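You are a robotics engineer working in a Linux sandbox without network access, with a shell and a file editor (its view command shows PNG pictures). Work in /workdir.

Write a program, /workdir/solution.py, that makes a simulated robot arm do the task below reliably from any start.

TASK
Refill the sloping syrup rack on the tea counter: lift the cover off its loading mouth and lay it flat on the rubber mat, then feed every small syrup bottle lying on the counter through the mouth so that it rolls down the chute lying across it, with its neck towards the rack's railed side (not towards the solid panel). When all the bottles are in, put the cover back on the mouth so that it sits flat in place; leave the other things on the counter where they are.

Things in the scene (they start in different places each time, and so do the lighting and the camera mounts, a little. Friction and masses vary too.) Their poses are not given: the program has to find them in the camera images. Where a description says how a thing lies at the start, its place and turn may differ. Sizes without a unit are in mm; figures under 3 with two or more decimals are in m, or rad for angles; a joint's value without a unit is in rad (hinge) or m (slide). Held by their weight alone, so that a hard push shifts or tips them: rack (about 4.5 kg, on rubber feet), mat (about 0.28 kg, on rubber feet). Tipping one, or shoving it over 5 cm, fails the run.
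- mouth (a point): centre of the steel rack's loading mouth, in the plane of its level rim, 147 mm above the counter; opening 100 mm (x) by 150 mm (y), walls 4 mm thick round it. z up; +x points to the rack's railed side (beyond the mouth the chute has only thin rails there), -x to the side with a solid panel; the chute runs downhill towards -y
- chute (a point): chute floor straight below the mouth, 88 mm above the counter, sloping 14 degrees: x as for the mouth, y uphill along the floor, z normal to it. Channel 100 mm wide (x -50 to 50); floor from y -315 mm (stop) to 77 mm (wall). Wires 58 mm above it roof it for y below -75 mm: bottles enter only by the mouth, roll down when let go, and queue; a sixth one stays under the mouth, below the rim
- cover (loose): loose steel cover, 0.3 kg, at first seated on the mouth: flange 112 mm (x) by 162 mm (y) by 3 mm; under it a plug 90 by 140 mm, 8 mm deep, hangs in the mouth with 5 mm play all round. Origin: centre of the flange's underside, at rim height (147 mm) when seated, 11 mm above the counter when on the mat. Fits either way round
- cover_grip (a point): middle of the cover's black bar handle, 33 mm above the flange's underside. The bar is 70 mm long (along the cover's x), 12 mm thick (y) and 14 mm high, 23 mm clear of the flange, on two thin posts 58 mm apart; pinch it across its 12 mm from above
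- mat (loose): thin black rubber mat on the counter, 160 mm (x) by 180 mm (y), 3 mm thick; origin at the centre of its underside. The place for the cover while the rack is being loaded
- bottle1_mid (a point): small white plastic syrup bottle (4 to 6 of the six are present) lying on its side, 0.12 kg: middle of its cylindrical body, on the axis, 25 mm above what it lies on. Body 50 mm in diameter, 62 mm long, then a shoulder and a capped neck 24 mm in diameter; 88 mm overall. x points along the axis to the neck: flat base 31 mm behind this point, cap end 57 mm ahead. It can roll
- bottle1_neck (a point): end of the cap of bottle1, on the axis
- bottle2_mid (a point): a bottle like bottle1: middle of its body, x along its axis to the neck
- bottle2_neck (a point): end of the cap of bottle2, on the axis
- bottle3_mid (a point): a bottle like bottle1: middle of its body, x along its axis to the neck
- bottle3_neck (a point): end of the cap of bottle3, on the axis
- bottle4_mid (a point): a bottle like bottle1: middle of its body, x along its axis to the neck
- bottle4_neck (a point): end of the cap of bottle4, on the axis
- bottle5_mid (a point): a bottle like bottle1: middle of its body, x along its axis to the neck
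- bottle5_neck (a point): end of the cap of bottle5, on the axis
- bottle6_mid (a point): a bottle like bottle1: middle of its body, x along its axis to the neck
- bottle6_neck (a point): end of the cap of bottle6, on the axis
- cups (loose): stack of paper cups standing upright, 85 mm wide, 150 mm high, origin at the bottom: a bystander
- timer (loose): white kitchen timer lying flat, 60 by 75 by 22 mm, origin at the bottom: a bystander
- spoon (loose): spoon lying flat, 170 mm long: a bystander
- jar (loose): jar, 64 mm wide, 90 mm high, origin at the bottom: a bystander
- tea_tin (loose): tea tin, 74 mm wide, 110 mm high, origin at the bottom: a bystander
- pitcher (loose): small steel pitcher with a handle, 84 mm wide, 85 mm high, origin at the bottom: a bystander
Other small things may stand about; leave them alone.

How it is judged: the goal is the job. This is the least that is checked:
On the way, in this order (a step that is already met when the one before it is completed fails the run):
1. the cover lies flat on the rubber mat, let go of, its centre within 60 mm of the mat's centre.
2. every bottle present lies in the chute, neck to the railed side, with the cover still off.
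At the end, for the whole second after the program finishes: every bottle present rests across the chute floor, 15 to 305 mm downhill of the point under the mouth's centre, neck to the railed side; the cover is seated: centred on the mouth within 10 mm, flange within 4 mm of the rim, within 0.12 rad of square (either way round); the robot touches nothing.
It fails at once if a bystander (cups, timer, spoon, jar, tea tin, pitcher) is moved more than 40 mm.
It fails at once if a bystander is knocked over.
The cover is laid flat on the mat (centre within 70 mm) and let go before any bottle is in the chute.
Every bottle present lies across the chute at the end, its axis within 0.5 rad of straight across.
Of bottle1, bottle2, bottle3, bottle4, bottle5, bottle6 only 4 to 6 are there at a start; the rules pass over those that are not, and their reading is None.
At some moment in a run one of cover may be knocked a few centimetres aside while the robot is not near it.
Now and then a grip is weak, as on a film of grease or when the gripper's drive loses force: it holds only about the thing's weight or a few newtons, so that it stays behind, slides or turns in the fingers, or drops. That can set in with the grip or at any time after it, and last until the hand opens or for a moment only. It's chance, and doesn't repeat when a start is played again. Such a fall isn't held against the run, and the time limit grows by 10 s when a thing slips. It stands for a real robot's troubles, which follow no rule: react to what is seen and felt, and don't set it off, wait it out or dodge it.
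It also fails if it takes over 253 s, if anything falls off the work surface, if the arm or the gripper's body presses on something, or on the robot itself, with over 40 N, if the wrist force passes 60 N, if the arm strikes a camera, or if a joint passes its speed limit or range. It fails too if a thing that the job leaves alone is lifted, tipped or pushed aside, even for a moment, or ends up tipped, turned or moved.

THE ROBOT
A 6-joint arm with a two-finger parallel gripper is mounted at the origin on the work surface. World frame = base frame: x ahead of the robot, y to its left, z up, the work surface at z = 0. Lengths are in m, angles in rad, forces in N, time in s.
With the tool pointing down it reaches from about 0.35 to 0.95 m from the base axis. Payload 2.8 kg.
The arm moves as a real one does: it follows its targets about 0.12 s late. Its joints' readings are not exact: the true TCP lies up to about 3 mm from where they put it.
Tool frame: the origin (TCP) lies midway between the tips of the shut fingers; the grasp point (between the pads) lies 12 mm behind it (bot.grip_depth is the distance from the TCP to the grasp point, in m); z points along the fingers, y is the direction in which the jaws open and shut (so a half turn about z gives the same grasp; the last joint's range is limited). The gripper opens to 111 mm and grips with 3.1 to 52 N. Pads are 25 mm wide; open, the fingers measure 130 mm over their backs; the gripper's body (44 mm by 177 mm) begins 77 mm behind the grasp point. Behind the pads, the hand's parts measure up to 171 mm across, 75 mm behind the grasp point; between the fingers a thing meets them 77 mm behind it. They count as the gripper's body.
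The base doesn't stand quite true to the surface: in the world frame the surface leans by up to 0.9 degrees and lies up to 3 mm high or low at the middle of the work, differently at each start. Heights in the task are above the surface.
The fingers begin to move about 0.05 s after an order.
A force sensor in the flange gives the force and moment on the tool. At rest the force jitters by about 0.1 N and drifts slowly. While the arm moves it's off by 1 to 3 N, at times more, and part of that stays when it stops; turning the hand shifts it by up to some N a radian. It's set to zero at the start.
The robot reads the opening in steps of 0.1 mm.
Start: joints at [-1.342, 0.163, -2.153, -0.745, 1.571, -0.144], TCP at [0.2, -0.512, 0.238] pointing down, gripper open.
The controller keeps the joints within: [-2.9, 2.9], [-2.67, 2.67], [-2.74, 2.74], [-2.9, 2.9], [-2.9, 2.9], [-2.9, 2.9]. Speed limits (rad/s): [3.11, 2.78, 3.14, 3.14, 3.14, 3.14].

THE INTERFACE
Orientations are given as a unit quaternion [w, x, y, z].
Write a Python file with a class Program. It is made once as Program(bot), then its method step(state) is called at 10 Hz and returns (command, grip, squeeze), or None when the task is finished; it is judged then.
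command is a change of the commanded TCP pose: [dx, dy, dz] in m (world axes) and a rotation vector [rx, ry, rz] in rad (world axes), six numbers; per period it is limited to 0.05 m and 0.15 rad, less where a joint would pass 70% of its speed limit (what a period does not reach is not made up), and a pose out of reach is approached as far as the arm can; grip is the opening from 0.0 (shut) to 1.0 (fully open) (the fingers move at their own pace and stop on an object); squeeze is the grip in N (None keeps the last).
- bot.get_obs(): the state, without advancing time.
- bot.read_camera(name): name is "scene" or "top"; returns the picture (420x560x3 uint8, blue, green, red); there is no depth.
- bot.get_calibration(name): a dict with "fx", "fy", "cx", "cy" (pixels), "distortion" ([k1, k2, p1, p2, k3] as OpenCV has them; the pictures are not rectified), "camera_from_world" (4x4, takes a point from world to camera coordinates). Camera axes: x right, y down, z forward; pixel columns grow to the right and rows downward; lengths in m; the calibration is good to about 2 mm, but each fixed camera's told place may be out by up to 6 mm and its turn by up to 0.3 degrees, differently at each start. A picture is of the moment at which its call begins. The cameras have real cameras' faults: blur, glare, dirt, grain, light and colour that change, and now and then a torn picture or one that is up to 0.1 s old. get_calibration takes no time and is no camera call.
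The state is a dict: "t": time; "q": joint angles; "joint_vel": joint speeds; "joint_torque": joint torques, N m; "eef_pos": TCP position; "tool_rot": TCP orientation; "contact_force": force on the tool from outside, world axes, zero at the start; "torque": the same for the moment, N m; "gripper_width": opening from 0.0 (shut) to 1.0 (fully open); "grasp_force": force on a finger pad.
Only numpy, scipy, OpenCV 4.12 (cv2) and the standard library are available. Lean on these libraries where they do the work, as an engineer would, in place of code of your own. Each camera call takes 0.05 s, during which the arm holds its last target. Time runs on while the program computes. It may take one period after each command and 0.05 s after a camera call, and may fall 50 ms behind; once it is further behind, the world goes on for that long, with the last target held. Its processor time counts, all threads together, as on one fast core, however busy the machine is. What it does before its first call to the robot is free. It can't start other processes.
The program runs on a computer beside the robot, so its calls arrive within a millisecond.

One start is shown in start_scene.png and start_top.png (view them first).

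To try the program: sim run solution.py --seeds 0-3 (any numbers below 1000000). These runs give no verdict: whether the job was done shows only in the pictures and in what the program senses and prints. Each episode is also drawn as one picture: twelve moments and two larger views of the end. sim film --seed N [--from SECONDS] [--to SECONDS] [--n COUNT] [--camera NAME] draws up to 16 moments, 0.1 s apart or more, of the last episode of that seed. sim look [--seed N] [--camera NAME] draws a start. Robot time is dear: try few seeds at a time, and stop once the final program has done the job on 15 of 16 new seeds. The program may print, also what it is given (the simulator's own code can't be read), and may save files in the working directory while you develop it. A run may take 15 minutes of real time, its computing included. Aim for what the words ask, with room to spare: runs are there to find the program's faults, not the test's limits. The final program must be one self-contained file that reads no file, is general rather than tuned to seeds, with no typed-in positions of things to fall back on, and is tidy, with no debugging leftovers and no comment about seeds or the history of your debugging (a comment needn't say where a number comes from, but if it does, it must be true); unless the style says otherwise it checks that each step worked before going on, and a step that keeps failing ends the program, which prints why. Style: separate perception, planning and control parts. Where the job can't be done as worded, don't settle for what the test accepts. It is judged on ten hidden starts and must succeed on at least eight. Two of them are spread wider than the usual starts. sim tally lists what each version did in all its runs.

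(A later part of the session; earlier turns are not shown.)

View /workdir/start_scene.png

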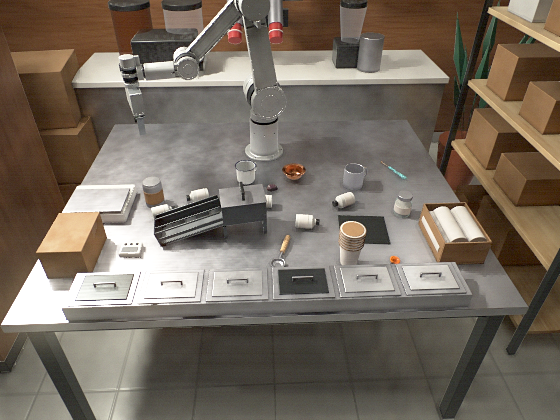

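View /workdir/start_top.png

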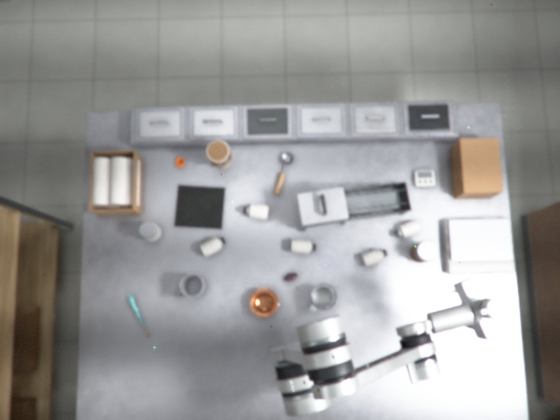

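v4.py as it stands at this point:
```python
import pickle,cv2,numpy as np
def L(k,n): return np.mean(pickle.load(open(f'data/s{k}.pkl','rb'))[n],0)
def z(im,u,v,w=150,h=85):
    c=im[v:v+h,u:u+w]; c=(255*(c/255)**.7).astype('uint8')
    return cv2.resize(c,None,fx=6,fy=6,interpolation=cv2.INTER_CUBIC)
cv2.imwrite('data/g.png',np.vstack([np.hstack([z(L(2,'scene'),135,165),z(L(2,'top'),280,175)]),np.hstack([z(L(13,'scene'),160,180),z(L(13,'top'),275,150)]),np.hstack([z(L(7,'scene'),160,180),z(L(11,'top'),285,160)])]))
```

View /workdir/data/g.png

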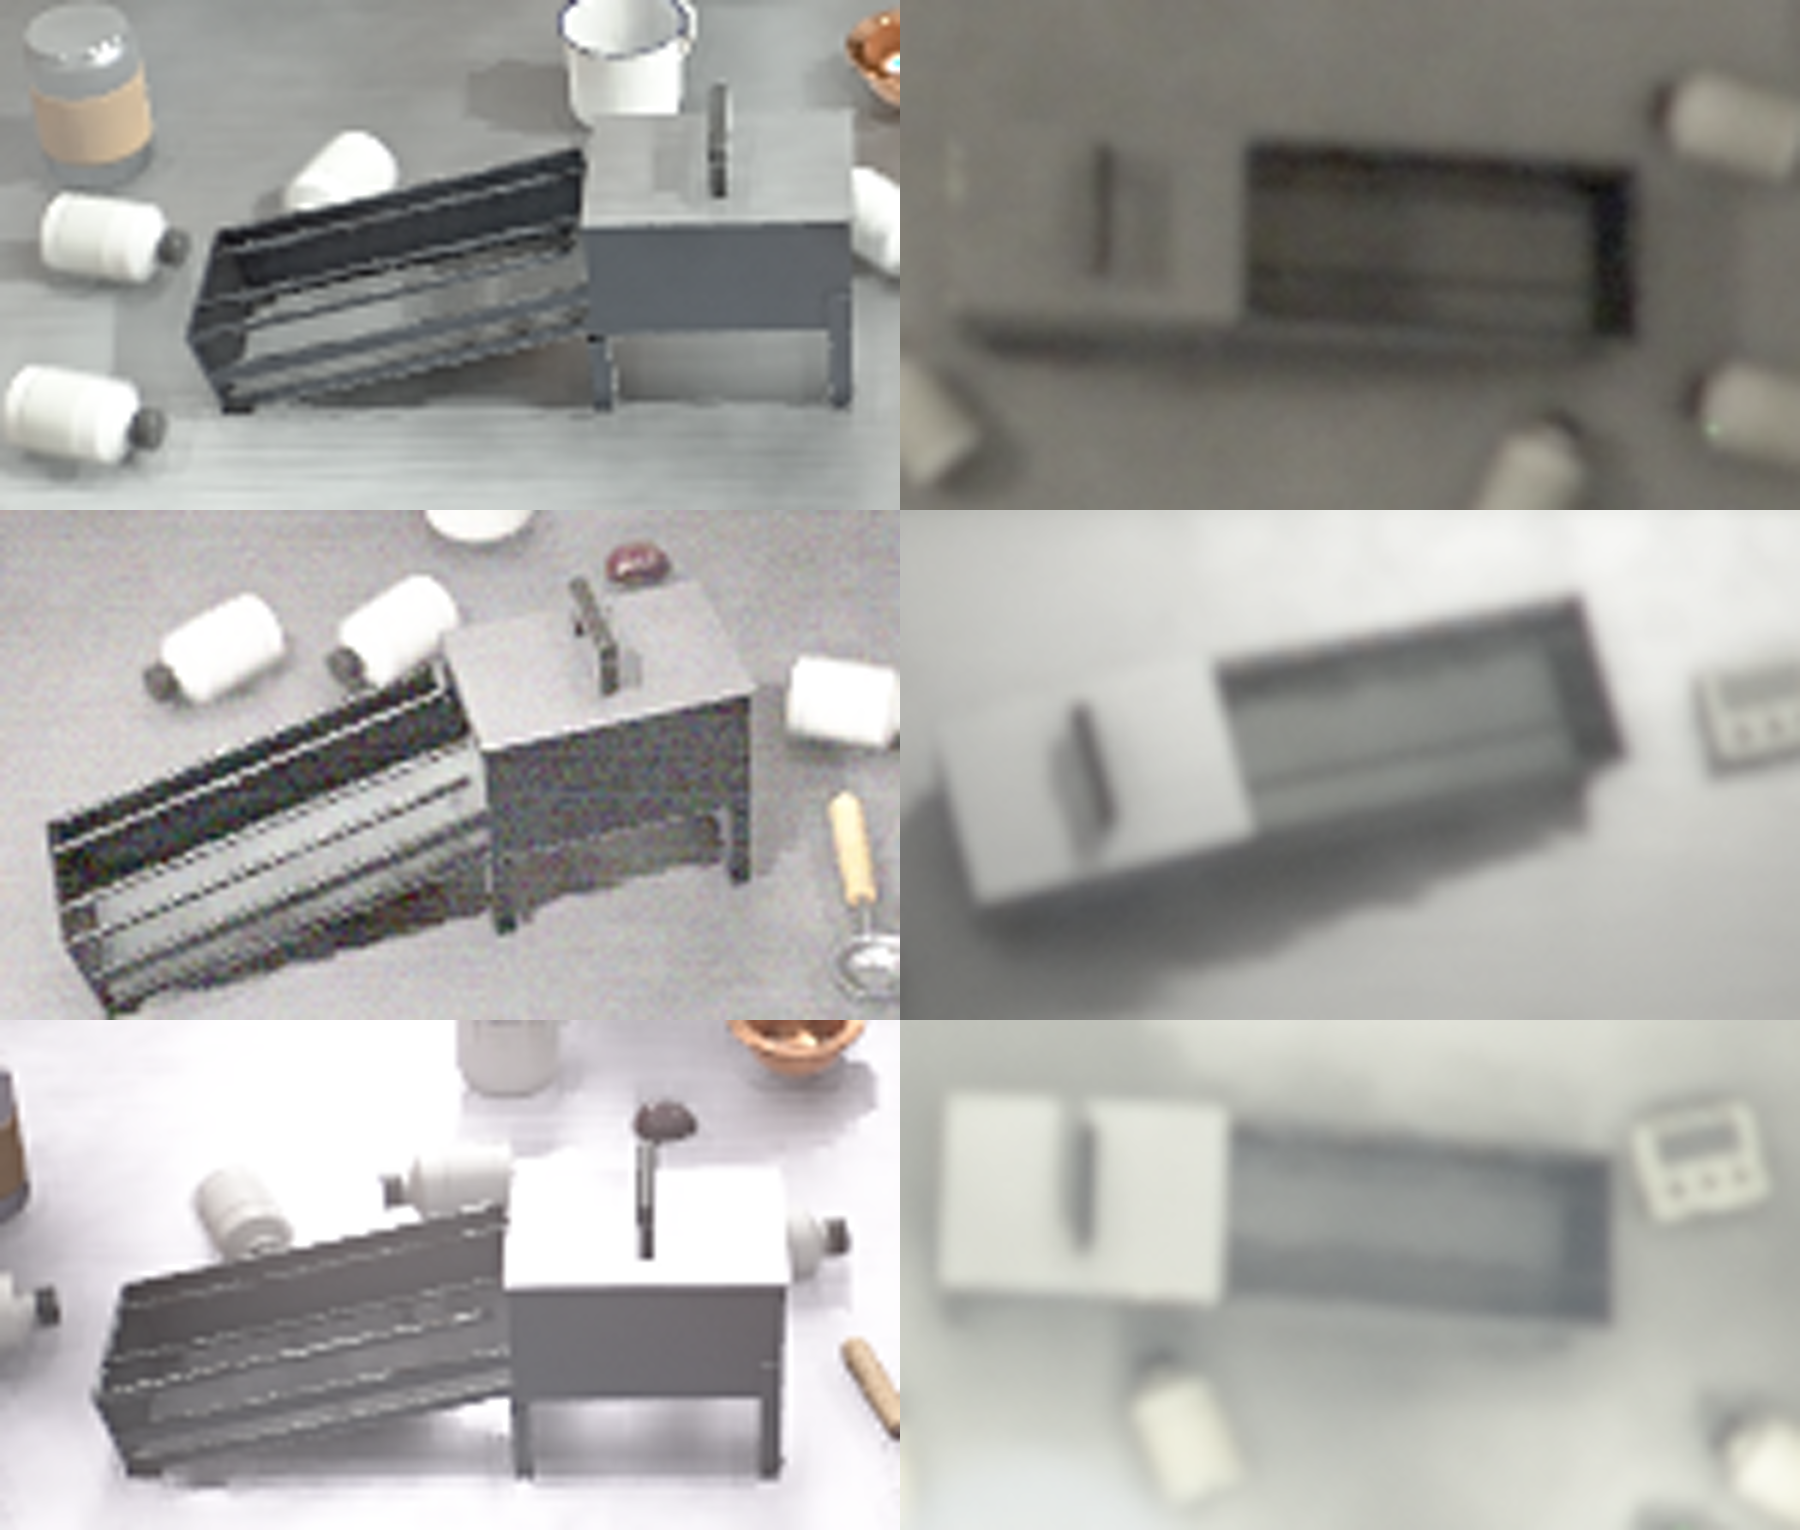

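```bash
cd /workdir; mkdir -p src; cat > src/a_head.py <<'E'
"""Refill the syrup rack: cover onto the mat, bottles through the mouth, cover back on.

Perception  fits rendered models of the things to the two camera pictures.
Planning    chooses grasps and routes that keep clear of everything else.
Control     moves the arm, with force guards wherever it may touch.
Job         strings these together and checks every step.

Lengths are in m, angles in rad, forces in N. A planar pose is (x, y, yaw).
"""
from dataclasses import dataclass

import cv2
import numpy as np
from scipy.ndimage import maximum_filter
from scipy.optimize import least_squares
from scipy.spatial.transform import Rotation

cv2.setNumThreads(1)

# Sizes of the things
RIM_Z = 0.147
MOUTH_HALF = np.array([0.050, 0.075])
CHUTE_Z, CHUTE_SLOPE, CHUTE_END = 0.088, np.radians(14), -0.315
FLANGE_HALF, PLUG_DEPTH = np.array([0.056, 0.081]), 0.008
BAR_Z, BAR_WIDTH = 0.033, 0.012
MAT_HALF, MAT_THICKNESS = np.array([0.080, 0.090]), 0.003
BOTTLE_R, BOTTLE_BASE, BOTTLE_TIP = 0.025, -0.031, 0.057
FEWEST_BOTTLES, MOST_BOTTLES = 4, 6

# Sizes and limits of the robot
GRIP_DEPTH, MAX_OPENING = 0.012, 0.111
FINGER_WIDTH, FINGER_THICKNESS = 0.025, 0.0095
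HAND_HALF, HAND_BEHIND_GRASP = np.array([0.022, 0.0885]), 0.075
REACH = (0.33, 0.96)
PERIOD = 0.1


class Failure(Exception):
    """A step keeps failing; the message says which and why."""


def wrap(angle, period=2 * np.pi):
    return (angle + period / 2) % period - period / 2


def turn(yaw):
    c, s = np.cos(yaw), np.sin(yaw)
    return np.array([[c, -s, 0], [s, c, 0], [0, 0, 1]])


def heading(yaw):
    return np.array([np.cos(yaw), np.sin(yaw), 0])


E
cat > src/b_perc.py <<'E'
# ----------------------------------------------------------------------------- perception

class Model:
    """Convex parts, painted in the order in which they are added.

    Every face has a vector of weights over a few appearance channels. A picture of the thing
    is taken to be some mix of those channels, so a fit does not depend on the lighting.
    """

    def __init__(self):
        self.corners, self.normals, self.weights, self.tones = [], [], [], []

    def face(self, corners, normal, weights, tone):
        """tone: rough brightness against the counter, for the coarse search."""
        self.corners.append(np.array(corners, float))
        self.normals.append(np.array(normal, float))
        self.weights.append(weights)
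        self.tones.append(tone)

    def box(self, name, lo, hi, tone, place=lambda p: p):
        for axis in range(3):
            for side, bound in ((-1, lo), (1, hi)):
                a, b = (axis + 1) % 3, (axis + 2) % 3
                corners = np.zeros((4, 3))
                corners[:, axis] = bound[axis]
                corners[:, a] = lo[a], hi[a], hi[a], lo[a]
                corners[:, b] = lo[b], lo[b], hi[b], hi[b]
                normal = place(side * np.eye(3)[axis]) - place(np.zeros(3))
                self.face(place(corners), normal, {(name, axis == 2): 1}, tone)

    def lathe(self, name, profile, tone, shaded=False, place=lambda p: p, sides=16):
        """A surface of revolution about x; profile lists (x, radius) with the outside on its left."""
        angles = np.linspace(0, 2 * np.pi, sides + 1)
        ring = np.c_[0 * angles, np.cos(angles), np.sin(angles)]
        ex = np.array([1.0, 0, 0])
        for (x0, r0), (x1, r1) in zip(profile, profile[1:]):
            for u, v in zip(ring, ring[1:]):
                normal = (u + v) / np.linalg.norm(u + v) * (x1 - x0) + ex * (r0 - r1)
                normal = place(normal / np.linalg.norm(normal)) - place(np.zeros(3))
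                weights = {name: 1}
                if shaded:
                    weights.update({(name, i): normal[i] for i in range(3)})
                corners = np.array([x0 * ex + r0 * u, x0 * ex + r0 * v, x1 * ex + r1 * v, x1 * ex + r1 * u])
                self.face(place(corners), normal, weights, tone(normal) if shaded else tone)

    def finish(self):
        self.corners, self.normals = np.array(self.corners), np.array(self.normals)
        self.channels = list(dict.fromkeys(k for w in self.weights for k in w))
        self.table = np.array([[w.get(k, 0) for k in self.channels] for w in self.weights], np.float32)
        self.tones = np.array(self.tones, np.float32)[:, None]
        return self


def on_chute(points):
    """From the chute's frame to the rack's, whose origin is on the counter below the mouth."""
    return Rotation.from_euler("x", CHUTE_SLOPE).apply(points) + [0, 0, CHUTE_Z]


def add_cover(model, z):
    fx, fy = FLANGE_HALF
    model.box("flange", (-fx, -fy, z), (fx, fy, z + 0.003), 0.1)
    for x in (-0.029, 0.029):
        model.box("bar", (x - 0.004, -0.004, z + 0.003), (x + 0.004, 0.004, z + BAR_Z), -0.6)
    model.box("bar", (-0.035, -0.006, z + BAR_Z - 0.007), (0.035, 0.006, z + BAR_Z + 0.007), -0.6)
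    return model


def rack_model(covered):
    m = Model()
    end, start = CHUTE_END, -0.070
    m.box("floor", (-0.050, end, -0.004), (0.050, 0.070, 0), -0.5, on_chute)
    m.box("stop", (-0.054, end - 0.004, -0.004), (0.054, end, 0.060), -1, on_chute)
    m.box("panel", (-0.054, end, -0.004), (-0.050, start, 0.060), -1, on_chute)
    for z in (0.0, 0.018, 0.040):
        m.box("rail", (0.050, end, z - 0.003), (0.054, start, z + 0.003), -1, on_chute)
    for x in (-0.030, 0.030):
        m.box("wire", (x - 0.002, end, 0.058), (x + 0.002, start, 0.062), -1, on_chute)
    for x in (-0.049, 0.049):
        for y in (-0.073, 0.073):
            m.box("leg", (x - 0.006, y - 0.006, 0), (x + 0.006, y + 0.006, 0.066), -0.8)
    m.box("hopper", (-0.054, -0.079, 0.064), (0.054, 0.079, RIM_Z), -0.8)
    return (add_cover(m, RIM_Z) if covered else m).finish()


def bottle_model():
    m = Model()
    r = BOTTLE_R
    m.lathe("cap", [(0.041, 0.012), (BOTTLE_TIP, 0.012), (BOTTLE_TIP, 0)], -0.8)
    m.lathe("body", [(BOTTLE_BASE, 0), (BOTTLE_BASE, r), (0.031, r), (0.041, 0.012)],
            lambda normal: 0.7 * normal[2] - 0.3, shaded=True)
    return m.finish()


def mat_model():
    m = Model()
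    m.box("mat", (*-MAT_HALF, 0), (*MAT_HALF, MAT_THICKNESS), -1)
    return m.finish()


RACK, COVER, BOTTLE, MAT = rack_model(True), add_cover(Model(), 0).finish(), bottle_model(), mat_model()


class Camera:
    """A fixed camera. Its told pose is corrected by a shift once a thing's true place is known."""

    def __init__(self, calibration, blur):
        c = calibration
        self.focal, self.centre = np.array([c["fx"], c["fy"]]), np.array([c["cx"], c["cy"]])
        self.matrix = np.array([[c["fx"], 0, c["cx"]], [0, c["fy"], c["cy"]], [0, 0, 1]])
        self.distortion = np.array(c["distortion"], float)
        pose = np.array(c["camera_from_world"])
        self.rotation = pose[:3, :3]
        self.position = -self.rotation.T @ pose[:3, 3]
        self.blur = blur
        self.colour = self.grey = None

    def take(self, frames):
        """The median of several frames removes torn pictures and most of the grain."""
        picture = np.median(frames, axis=0).astype(np.float32)
        self.colour = cv2.undistort(picture, self.matrix, self.distortion)
        self.grey = self.colour.mean(axis=2)

    def project(self, points):
        p = (points - self.position) @ self.rotation.T
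        return p[..., :2] / p[..., 2:] * self.focal + self.centre

    def window(self, points, margin):
        """The part of the picture around some points: (left, top, right, bottom)."""
        pixels = self.project(points.reshape(-1, 3))
        size = self.grey.shape[::-1]
        lo = np.clip(pixels.min(axis=0) - margin, 0, np.subtract(size, 2)).astype(int)
        hi = np.clip(pixels.max(axis=0) + margin + 1, lo + 2, size).astype(int)
        return (*lo, *hi)

    def render(self, model, origin, rotation, window, table, zoom=4):
        """Paint a model into a window: one layer for each column of the table of face values."""
        left, top, right, bottom = window
        corners = model.corners @ rotation.T + origin
        facing = np.einsum("ij,ij->i", model.normals @ rotation.T, self.position - corners[:, 0]) > 0
        pixels = (self.project(corners) - (left, top) + 0.5) * zoom - 0.5
        pixels = np.round(pixels * 16).astype(np.int32)
        ids = np.zeros(((bottom - top) * zoom, (right - left) * zoom), np.uint8)
        for i in np.flatnonzero(facing):
            cv2.fillConvexPoly(ids, pixels[i], int(i) + 1, cv2.LINE_8, 4)
        lookup = np.zeros((table.shape[1], 256), np.float32)
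        lookup[:, 1:len(table) + 1] = table.T
        return [cv2.resize(cv2.LUT(ids, row), (right - left, bottom - top), interpolation=cv2.INTER_AREA)
                for row in lookup]

    def silhouette(self, model, origin, rotation, window):
        return self.render(model, origin, rotation, window, np.ones_like(model.tones), zoom=1)[0] > 0


def smooth(image, sigma):
    return cv2.GaussianBlur(image, (0, 0), sigma, borderType=cv2.BORDER_REPLICATE)


def detail(image, fine=0.8, coarse=2.5):
    """Band pass: keeps the outlines, drops grain, glare and soft shadows."""
    return smooth(image, fine) - smooth(image, coarse)


class Match:
    """Compares one camera's picture with a model near a given pose."""

    def __init__(self, camera, model, origin, rotation, hidden=None):
        self.camera, self.model = camera, model
        self.window = left, top, right, bottom = camera.window(model.corners @ rotation.T + origin, 9)
        near = camera.silhouette(model, origin, rotation, self.window).astype(np.uint8)
        near = cv2.dilate(near, cv2.getStructuringElement(cv2.MORPH_ELLIPSE, (9, 9))) > 0
        self.mask = near if hidden is None else near & ~hidden[top:bottom, left:right]
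        self.visible = self.mask.sum() / max(near.sum(), 1)
        self.seen = detail(camera.grey[top:bottom, left:right])[self.mask].astype(float)
        self.norm = np.linalg.norm(self.seen) + 1e-6

    def residual(self, origin, rotation):
        """What the best mix of the model's channels leaves unexplained, as a share of the picture."""
        layers = self.camera.render(self.model, origin, rotation, self.window, self.model.table)
        basis = np.array([detail(smooth(a, self.camera.blur))[self.mask] for a in layers], float)
        self.mix = np.linalg.solve(basis @ basis.T + 1e-3 * np.eye(len(basis)), basis @ self.seen)
        return (self.seen - self.mix @ basis) / self.norm

    def score(self, origin, rotation):
        return 1 - np.sum(self.residual(origin, rotation) ** 2)


def minimise(residual, start, steps, rounds=8):
    """Least squares with central differences over steps that are wide enough for a pixel grid."""
    start, steps = np.array(start, float), np.array(steps, float)

    def scaled(u):
        return residual(start + u * steps)

    def jacobian(u):
        return np.array([(scaled(u + e) - scaled(u - e)) / 2 for e in np.eye(len(u))]).T

    found = least_squares(scaled, np.zeros(len(start)), jacobian, method="trf", max_nfev=rounds, ftol=1e-3)
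    return start + found.x * steps


def fit_planar(camera, model, pose, z, hidden=None):
    """Refine a planar pose at a known height. Returns the pose and its score, from 0 to 1."""
    size = np.abs(model.corners[..., :2]).max()
    for _ in range(2):
        match = Match(camera, model, np.r_[pose[:2], z], turn(pose[2]), hidden)
        if match.visible < 0.3:
            return np.array(pose), 0.0
        pose = minimise(lambda p: match.residual(np.r_[p[:2], z], turn(p[2])), pose,
                        (0.0015, 0.0015, 0.002 / size))
    return pose, match.score(np.r_[pose[:2], z], turn(pose[2]))


def search(camera, model, z, yaws, bounds, count, cell=0.004, coarse=0.02, hidden=None):
    """Coarse search by template matching in a bird's-eye view.

    bounds: (x0, y0, x1, y1) of the model's origin. Returns up to count poses, best first.
    """
    middle = np.array([(bounds[0] + bounds[2]) / 2, (bounds[1] + bounds[3]) / 2, z])
    half = int((np.linalg.norm(model.corners[..., :2], axis=-1).max() + 0.02) / cell)
    level = z + np.mean(model.corners[..., 2].max(axis=1))

    def grid(xs, ys):
        points = np.stack(np.broadcast_arrays(xs[:, None], ys[None, :], level), axis=-1)
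        return camera.project(points).astype(np.float32)

    xs = bounds[0] + cell * np.arange(-half, int((bounds[2] - bounds[0]) / cell) + half + 1)
    ys = bounds[1] + cell * np.arange(-half, int((bounds[3] - bounds[1]) / cell) + half + 1)
    band = (0.003 / cell, coarse / cell)
    view = detail(cv2.remap(np.log(camera.grey + 20), grid(xs, ys), None, cv2.INTER_LINEAR), *band)
    if hidden is not None:
        view *= 1 - cv2.remap(hidden.astype(np.float32), grid(xs, ys), None, cv2.INTER_LINEAR)
    offsets = cell * np.arange(-half, half + 1)
    patch = grid(middle[0] + offsets, middle[1] + offsets)
    corner = np.floor(patch.min(axis=(0, 1)))
    window = (*corner.astype(int), *np.ceil(patch.max(axis=(0, 1)) + 1).astype(int))
    scores = []
    for yaw in yaws:
        layers = camera.render(model, middle, turn(yaw), window, np.c_[model.tones, np.ones_like(model.tones)], 2)
        tone, cover = (cv2.remap(smooth(a, camera.blur), patch - corner, None, cv2.INTER_LINEAR) for a in layers)
        near = cv2.dilate((cover > 0.5).astype(np.float32), np.ones((3, 3)), iterations=int(0.01 / cell + 0.5))
        template = detail(tone, *band) * near
        energy = cv2.matchTemplate(view ** 2 + 1e-4, near, cv2.TM_CCORR)
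        scores.append(cv2.matchTemplate(view, template / np.linalg.norm(template), cv2.TM_CCORR) / np.sqrt(energy))
    best, which = np.max(scores, axis=0), np.argmax(scores, axis=0)
    peaks = np.argwhere(best == maximum_filter(best, int(0.05 / cell)))
    peaks = sorted(peaks, key=lambda p: -best[tuple(p)])[:count]
    return [(np.array([xs[i + half], ys[j + half], yaws[which[i, j]]]), best[i, j]) for i, j in peaks]


E
cat > p1.py <<'E'
import pickle,time,sys
exec(open('src/a_head.py').read()+open('src/b_perc.py').read())
np.set_printoptions(precision=4,suppress=True,linewidth=200)
def load(k):
    d=pickle.load(open(f'data/s{k}.pkl','rb'))
    top=Camera(d['cal_top'],1.2); sc=Camera(d['cal_scene'],.5); top.take(d['top']); sc.take(d['scene']); return top,sc
def overlay(cam,model,o,R,Z=5):
    l,t,r,b=cam.window(model.corners@R.T+o,9)
    im=cv2.resize((255*(cam.colour[t:b,l:r]/255)**.7).astype('uint8'),None,fx=Z,fy=Z,interpolation=cv2.INTER_CUBIC)
    c=model.corners@R.T+o; f=np.einsum("ij,ij->i", model.normals @ R.T, cam.position - c[:, 0]) > 0
    for q in cam.project(c)[f]: cv2.polylines(im,[np.round(((q-(l,t)+.5)*Z-.5)).astype('int32')],True,(0,0,255),1)
    return im
def tile(ims,n):
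    h=max(i.shape[0] for i in ims);w=max(i.shape[1] for i in ims)
    ims=[np.pad(i,((0,h-i.shape[0]),(0,w-i.shape[1]),(0,0))) for i in ims]
    while len(ims)%n: ims.append(ims[0]*0)
    return np.vstack([np.hstack(ims[i:i+n]) for i in range(0,len(ims),n)])
if __name__=='__main__':
  ims=[];res={}
  for k in range(16):
    top,sc=load(k); t=time.time()
    c=search(top,RACK,0,np.arange(-np.pi,np.pi,.1),(.35,-.5,.95,.5),3,cell=.008,coarse=.03);t1=time.time()
    p,s=fit_planar(top,RACK,c[0][0],0); q,s2=fit_planar(sc,RACK,p,0)
    print(k,[round(float(x[1]),2) for x in c],c[0][0]-p,p,round(s,2),q-p,round(s2,2),round(t1-t,2),round(time.time()-t1,2))
    res[k]=(p,q)
    if k in(2,7,13,11,8,9): ims+=[overlay(top,RACK,np.r_[p[:2],0],turn(p[2]),6),overlay(sc,RACK,np.r_[q[:2],0],turn(q[2]),6)]
  cv2.imwrite('data/g.png',tile(ims[:8],2)); pickle.dump(res,open('data/racks.pkl','wb'))
E
OMP_NUM_THREADS=1 python3 p1.py
```

View /workdir/data/g.png

```text
0 [0.83, 0.58, 0.49] [0.0004 0.0007 0.0085] [ 0.6376 -0.0047 -0.0501] 0.79 [-0.004   0.0007  0.0514] 0.59 0.1 0.42
1 [0.74, 0.52, 0.51] [-0.0033 -0.0012 -0.0003] [0.6813 0.0932 0.1588] 0.53 [0.0114 0.0024 0.0255] 0.48 0.09 0.81
2 [0.73, 0.52, 0.48] [-0.0127  0.0031  0.0776] [ 0.5227 -0.0151 -0.0192] 0.64 [0.     0.0004 0.0471] 0.45 0.09 0.71
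3 [0.73, 0.54, 0.48] [-0.0125  0.0007  0.0769] [0.5225 0.1313 0.2815] 0.74 [ 0.0201 -0.0107  0.0276] 0.58 0.09 0.92
4 [0.85, 0.59, 0.44] [-0.0026  0.0028  0.0105] [0.6966 0.1132 0.048 ] 0.79 [ 0.0028 -0.0048  0.0488] 0.46 0.09 0.65
5 [0.81, 0.57, 0.43] [ 0.0046 -0.0002 -0.0216] [0.6894 0.0682 0.08  ] 0.87 [-0.0015 -0.0044  0.0281] 0.75 0.09 0.53
6 [0.78, 0.58, 0.51] [-0.0001  0.0032  0.0048] [0.6061 0.0168 0.0536] 0.65 [-0.0022  0.0048  0.018 ] 0.38 0.09 0.44
7 [0.81, 0.58, 0.47] [ 0.0025  0.0014 -0.0144] [ 0.6195  0.0106 -0.0272] 0.86 [-0.0016 -0.005   0.0175] 0.67 0.09 0.42
8 [0.79, 0.48, 0.46] [-0.0045  0.0027  0.0393] [0.5625 0.0333 0.2191] 0.83 [ 0.0102  0.0011 -0.0016] 0.3 0.09 0.57
9 [0.8, 0.59, 0.47] [-0.0076 -0.0038  0.0337] [0.6536 0.0558 0.2247] 0.79 [-0.004  -0.0009  0.0304] 0.53 0.09 0.55
10 [0.71, 0.48, 0.46] [ 0.0079  0.007  -0.0456] [ 0.6861 -0.115   0.004 ] 0.77 [0.0136 0.0001 0.0397] 0.36 0.09 0.71
11 [0.7, 0.53, 0.48] [ 0.0007 -0.0002 -0.0033] [ 0.5813 -0.0358 -0.0383] 0.8 [ 0.0081 -0.0064  0.0136] 0.7 0.09 0.48
12 [0.78, 0.51, 0.5] [-0.0046  0.0052  0.0366] [ 0.6906 -0.0572  0.0218] 0.75 [ 0.0101 -0.0091  0.0111] 0.42 0.09 0.76
13 [0.81, 0.53, 0.52] [-0.0056  0.0003 -0.0002] [0.6036 0.0037 0.2586] 0.74 [ 0.0007 -0.0004  0.0291] 0.53 0.09 0.52
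14 [0.82, 0.64, 0.49] [0.0001 0.004  0.0174] [0.6619 0.144  0.041 ] 0.72 [-0.0024 -0.007   0.0237] 0.53 0.09 0.51
15 [0.83, 0.56, 0.49] [-0.002   0.0084 -0.0069] [ 0.664   0.0276 -0.0347] 0.69 [ 0.0052  0.0031 -0.    ] 0.31 0.09 0.47
```

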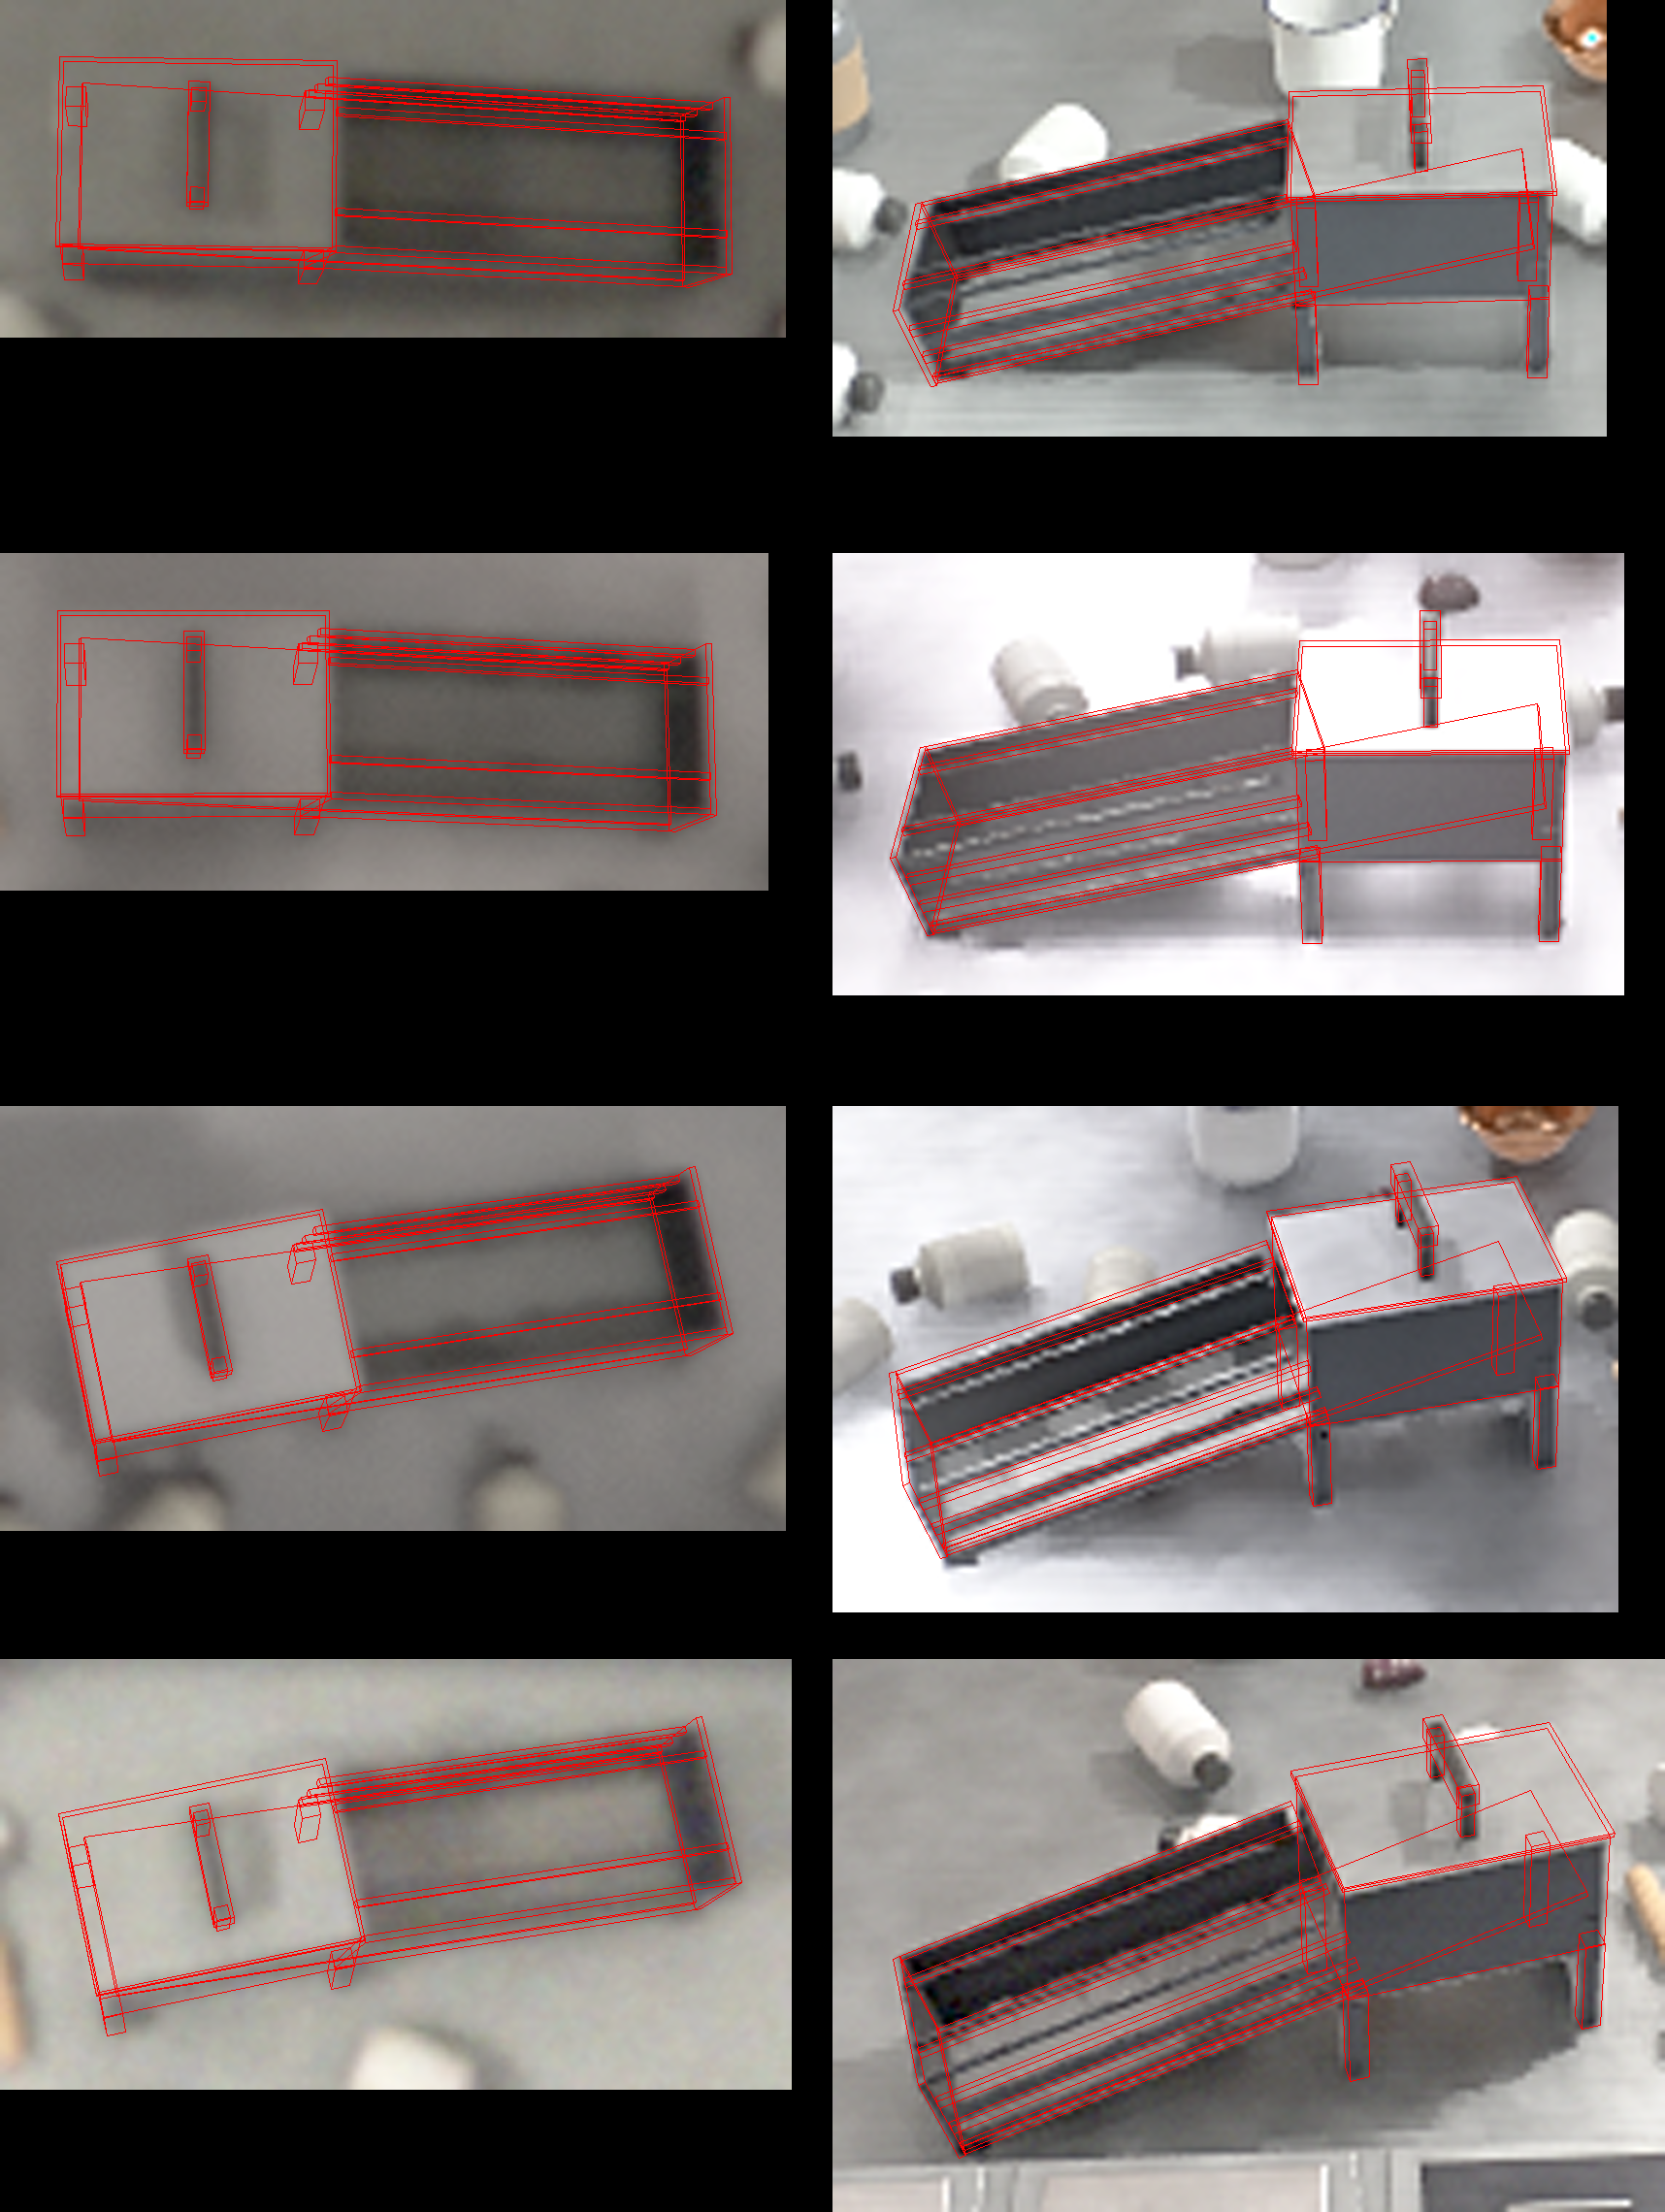

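```bash
cd /workdir; cat > p2.py <<'E'
from p1 import *
from multiprocessing import Pool
P=dict(stoph=.056,stopy=-.319,stopx=.054,panh=.058,panx=-.054,r0=0.,r1=.018,r2=.04,rt=.003,rx=.054,w0=-.033,w1=0.,w2=.033,wz=.06,wt=.002,hb=.064,lx=.049,ly=.073,lt=.005,fb=-.004,post=.003)
def mk(P):
    g=type('o',(),P); m=Model(); end,start=CHUTE_END,-.07
    m.box("floor", (-0.050, end, g.fb), (0.050, 0.070, 0), -0.5, on_chute)
    m.box("stop", (-g.stopx, g.stopy, g.fb), (g.stopx, g.stopy+.004, g.stoph), -1, on_chute)
    m.box("panel", (g.panx, end, g.fb), (g.panx+.004, start, g.panh), -1, on_chute)
    for z in (g.r0,g.r1,g.r2): m.box("rail", (g.rx-.004, end, z-g.rt), (g.rx, start, z+g.rt), -1, on_chute)
    for x in (g.w0,g.w1,g.w2): m.box("wire", (x-g.wt, end, g.wz-g.wt), (x+g.wt, start, g.wz+g.wt), -1, on_chute)
    for x in (-g.lx,g.lx):
        for y in (-g.ly,g.ly): m.box("leg", (x-g.lt,y-g.lt,0),(x+g.lt,y+g.lt,.066),-.8)
    m.box("hopper", (-0.054, -0.079, g.hb), (0.054, 0.079, RIM_Z), -0.8)
    return add_cover(m,RIM_Z).finish()
C=[load(k) for k in range(16)]
poses=pickle.load(open('data/racks.pkl','rb'))
def refit(a):
    k,P,ps=a; m=mk(P); return [fit_planar(c,m,p,0) for c,p in zip(C[k],ps)]
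def ev(a):
    P,poses=a; m=mk(P); m0=RACK
    return np.mean([Match(c,m0,np.r_[p[:2],0],turn(p[2])).__class__.score(setm(Match(c,m0,np.r_[p[:2],0],turn(p[2])),m),np.r_[p[:2],0],turn(p[2])) for k in range(16) for c,p in zip(C[k],poses[k])])
def setm(M,m): M.model=m; return M
with Pool(4) as pool:
  for it in range(4):
    r=pool.map(refit,[(k,P,poses[k]) for k in range(16)]); poses={k:[x[0] for x in r[k]] for k in range(16)}
    d=np.array([poses[k][1]-poses[k][0] for k in range(16)]); print(it,np.mean([[x[1] for x in y] for y in r],0),d.mean(0),d.std(0))
    for n in P:
        ds=np.array([-6,-3,-1.5,-.7,0,.7,1.5,3]+[6,-10,10,.3])*1e-3*(.3 if n in('rt','wt','lt') else 1)
        if n=='post':continue
        s=pool.map(ev,[({**P,n:P[n]+x},poses) for x in ds]); P[n]+=ds[np.argmax(s)]
    print({k:round(float(v)*1000,1) for k,v in P.items()},flush=True)
m=mk(P);ims=[]
for k in(2,13,8): ims+=[overlay(c,m,np.r_[p[:2],0],turn(p[2]),6) for c,p in zip(C[k],poses[k])]
cv2.imwrite('data/g.png',tile(ims,2))
E
time OMP_NUM_THREADS=1 python3 p2.py
```

View /workdir/data/g.png

```text
0 [0.723 0.485] [ 0.0048 -0.0022  0.0294] [0.0071 0.0045 0.0151]
{'stoph': 53.0, 'stopy': -316.0, 'stopx': 52.5, 'panh': 56.5, 'panx': -55.5, 'r0': 10.0, 'r1': 12.0, 'r2': 43.0, 'rt': 6.0, 'rx': 54.7, 'w0': -23.0, 'w1': -6.0, 'w2': 27.0, 'wz': 63.0, 'wt': 1.1, 'hb': 64.7, 'lx': 49.7, 'ly': 73.3, 'lt': 5.0, 'fb': -14.0, 'post': 3.0}
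1 [0.765  0.5781] [ 0.0053 -0.0022  0.0313] [0.0076 0.0046 0.0096]
{'stoph': 54.5, 'stopy': -316.0, 'stopx': 51.0, 'panh': 55.8, 'panx': -56.2, 'r0': 7.0, 'r1': 13.5, 'r2': 43.7, 'rt': 6.5, 'rx': 54.7, 'w0': -23.0, 'w1': -16.0, 'w2': 30.0, 'wz': 63.0, 'wt': 1.2, 'hb': 66.2, 'lx': 49.7, 'ly': 73.3, 'lt': 5.1, 'fb': -8.0, 'post': 3.0}
2 [0.7718 0.5981] [ 0.0055 -0.0022  0.03  ] [0.0077 0.0045 0.0097]
{'stoph': 55.2, 'stopy': -316.0, 'stopx': 51.0, 'panh': 55.1, 'panx': -56.9, 'r0': 5.5, 'r1': 13.8, 'r2': 43.7, 'rt': 6.9, 'rx': 55.4, 'w0': -23.7, 'w1': -22.0, 'w2': 28.5, 'wz': 61.5, 'wt': -1.8, 'hb': 66.2, 'lx': 49.7, 'ly': 73.3, 'lt': 4.9, 'fb': -7.3, 'post': 3.0}
3 [0.7819 0.6056] [ 0.0056 -0.0022  0.0305] [0.0078 0.0045 0.0112]
{'stoph': 55.2, 'stopy': -316.0, 'stopx': 52.5, 'panh': 55.1, 'panx': -56.9, 'r0': 5.5, 'r1': 14.1, 'r2': 43.7, 'rt': 6.9, 'rx': 55.4, 'w0': -22.2, 'w1': -22.7, 'w2': 27.8, 'wz': 61.8, 'wt': -1.6, 'hb': 66.2, 'lx': 49.7, 'ly': 73.3, 'lt': 4.9, 'fb': -7.0, 'post': 3.0}

real	0m56.430s
user	3m12.194s
sys	0m0.457s
```

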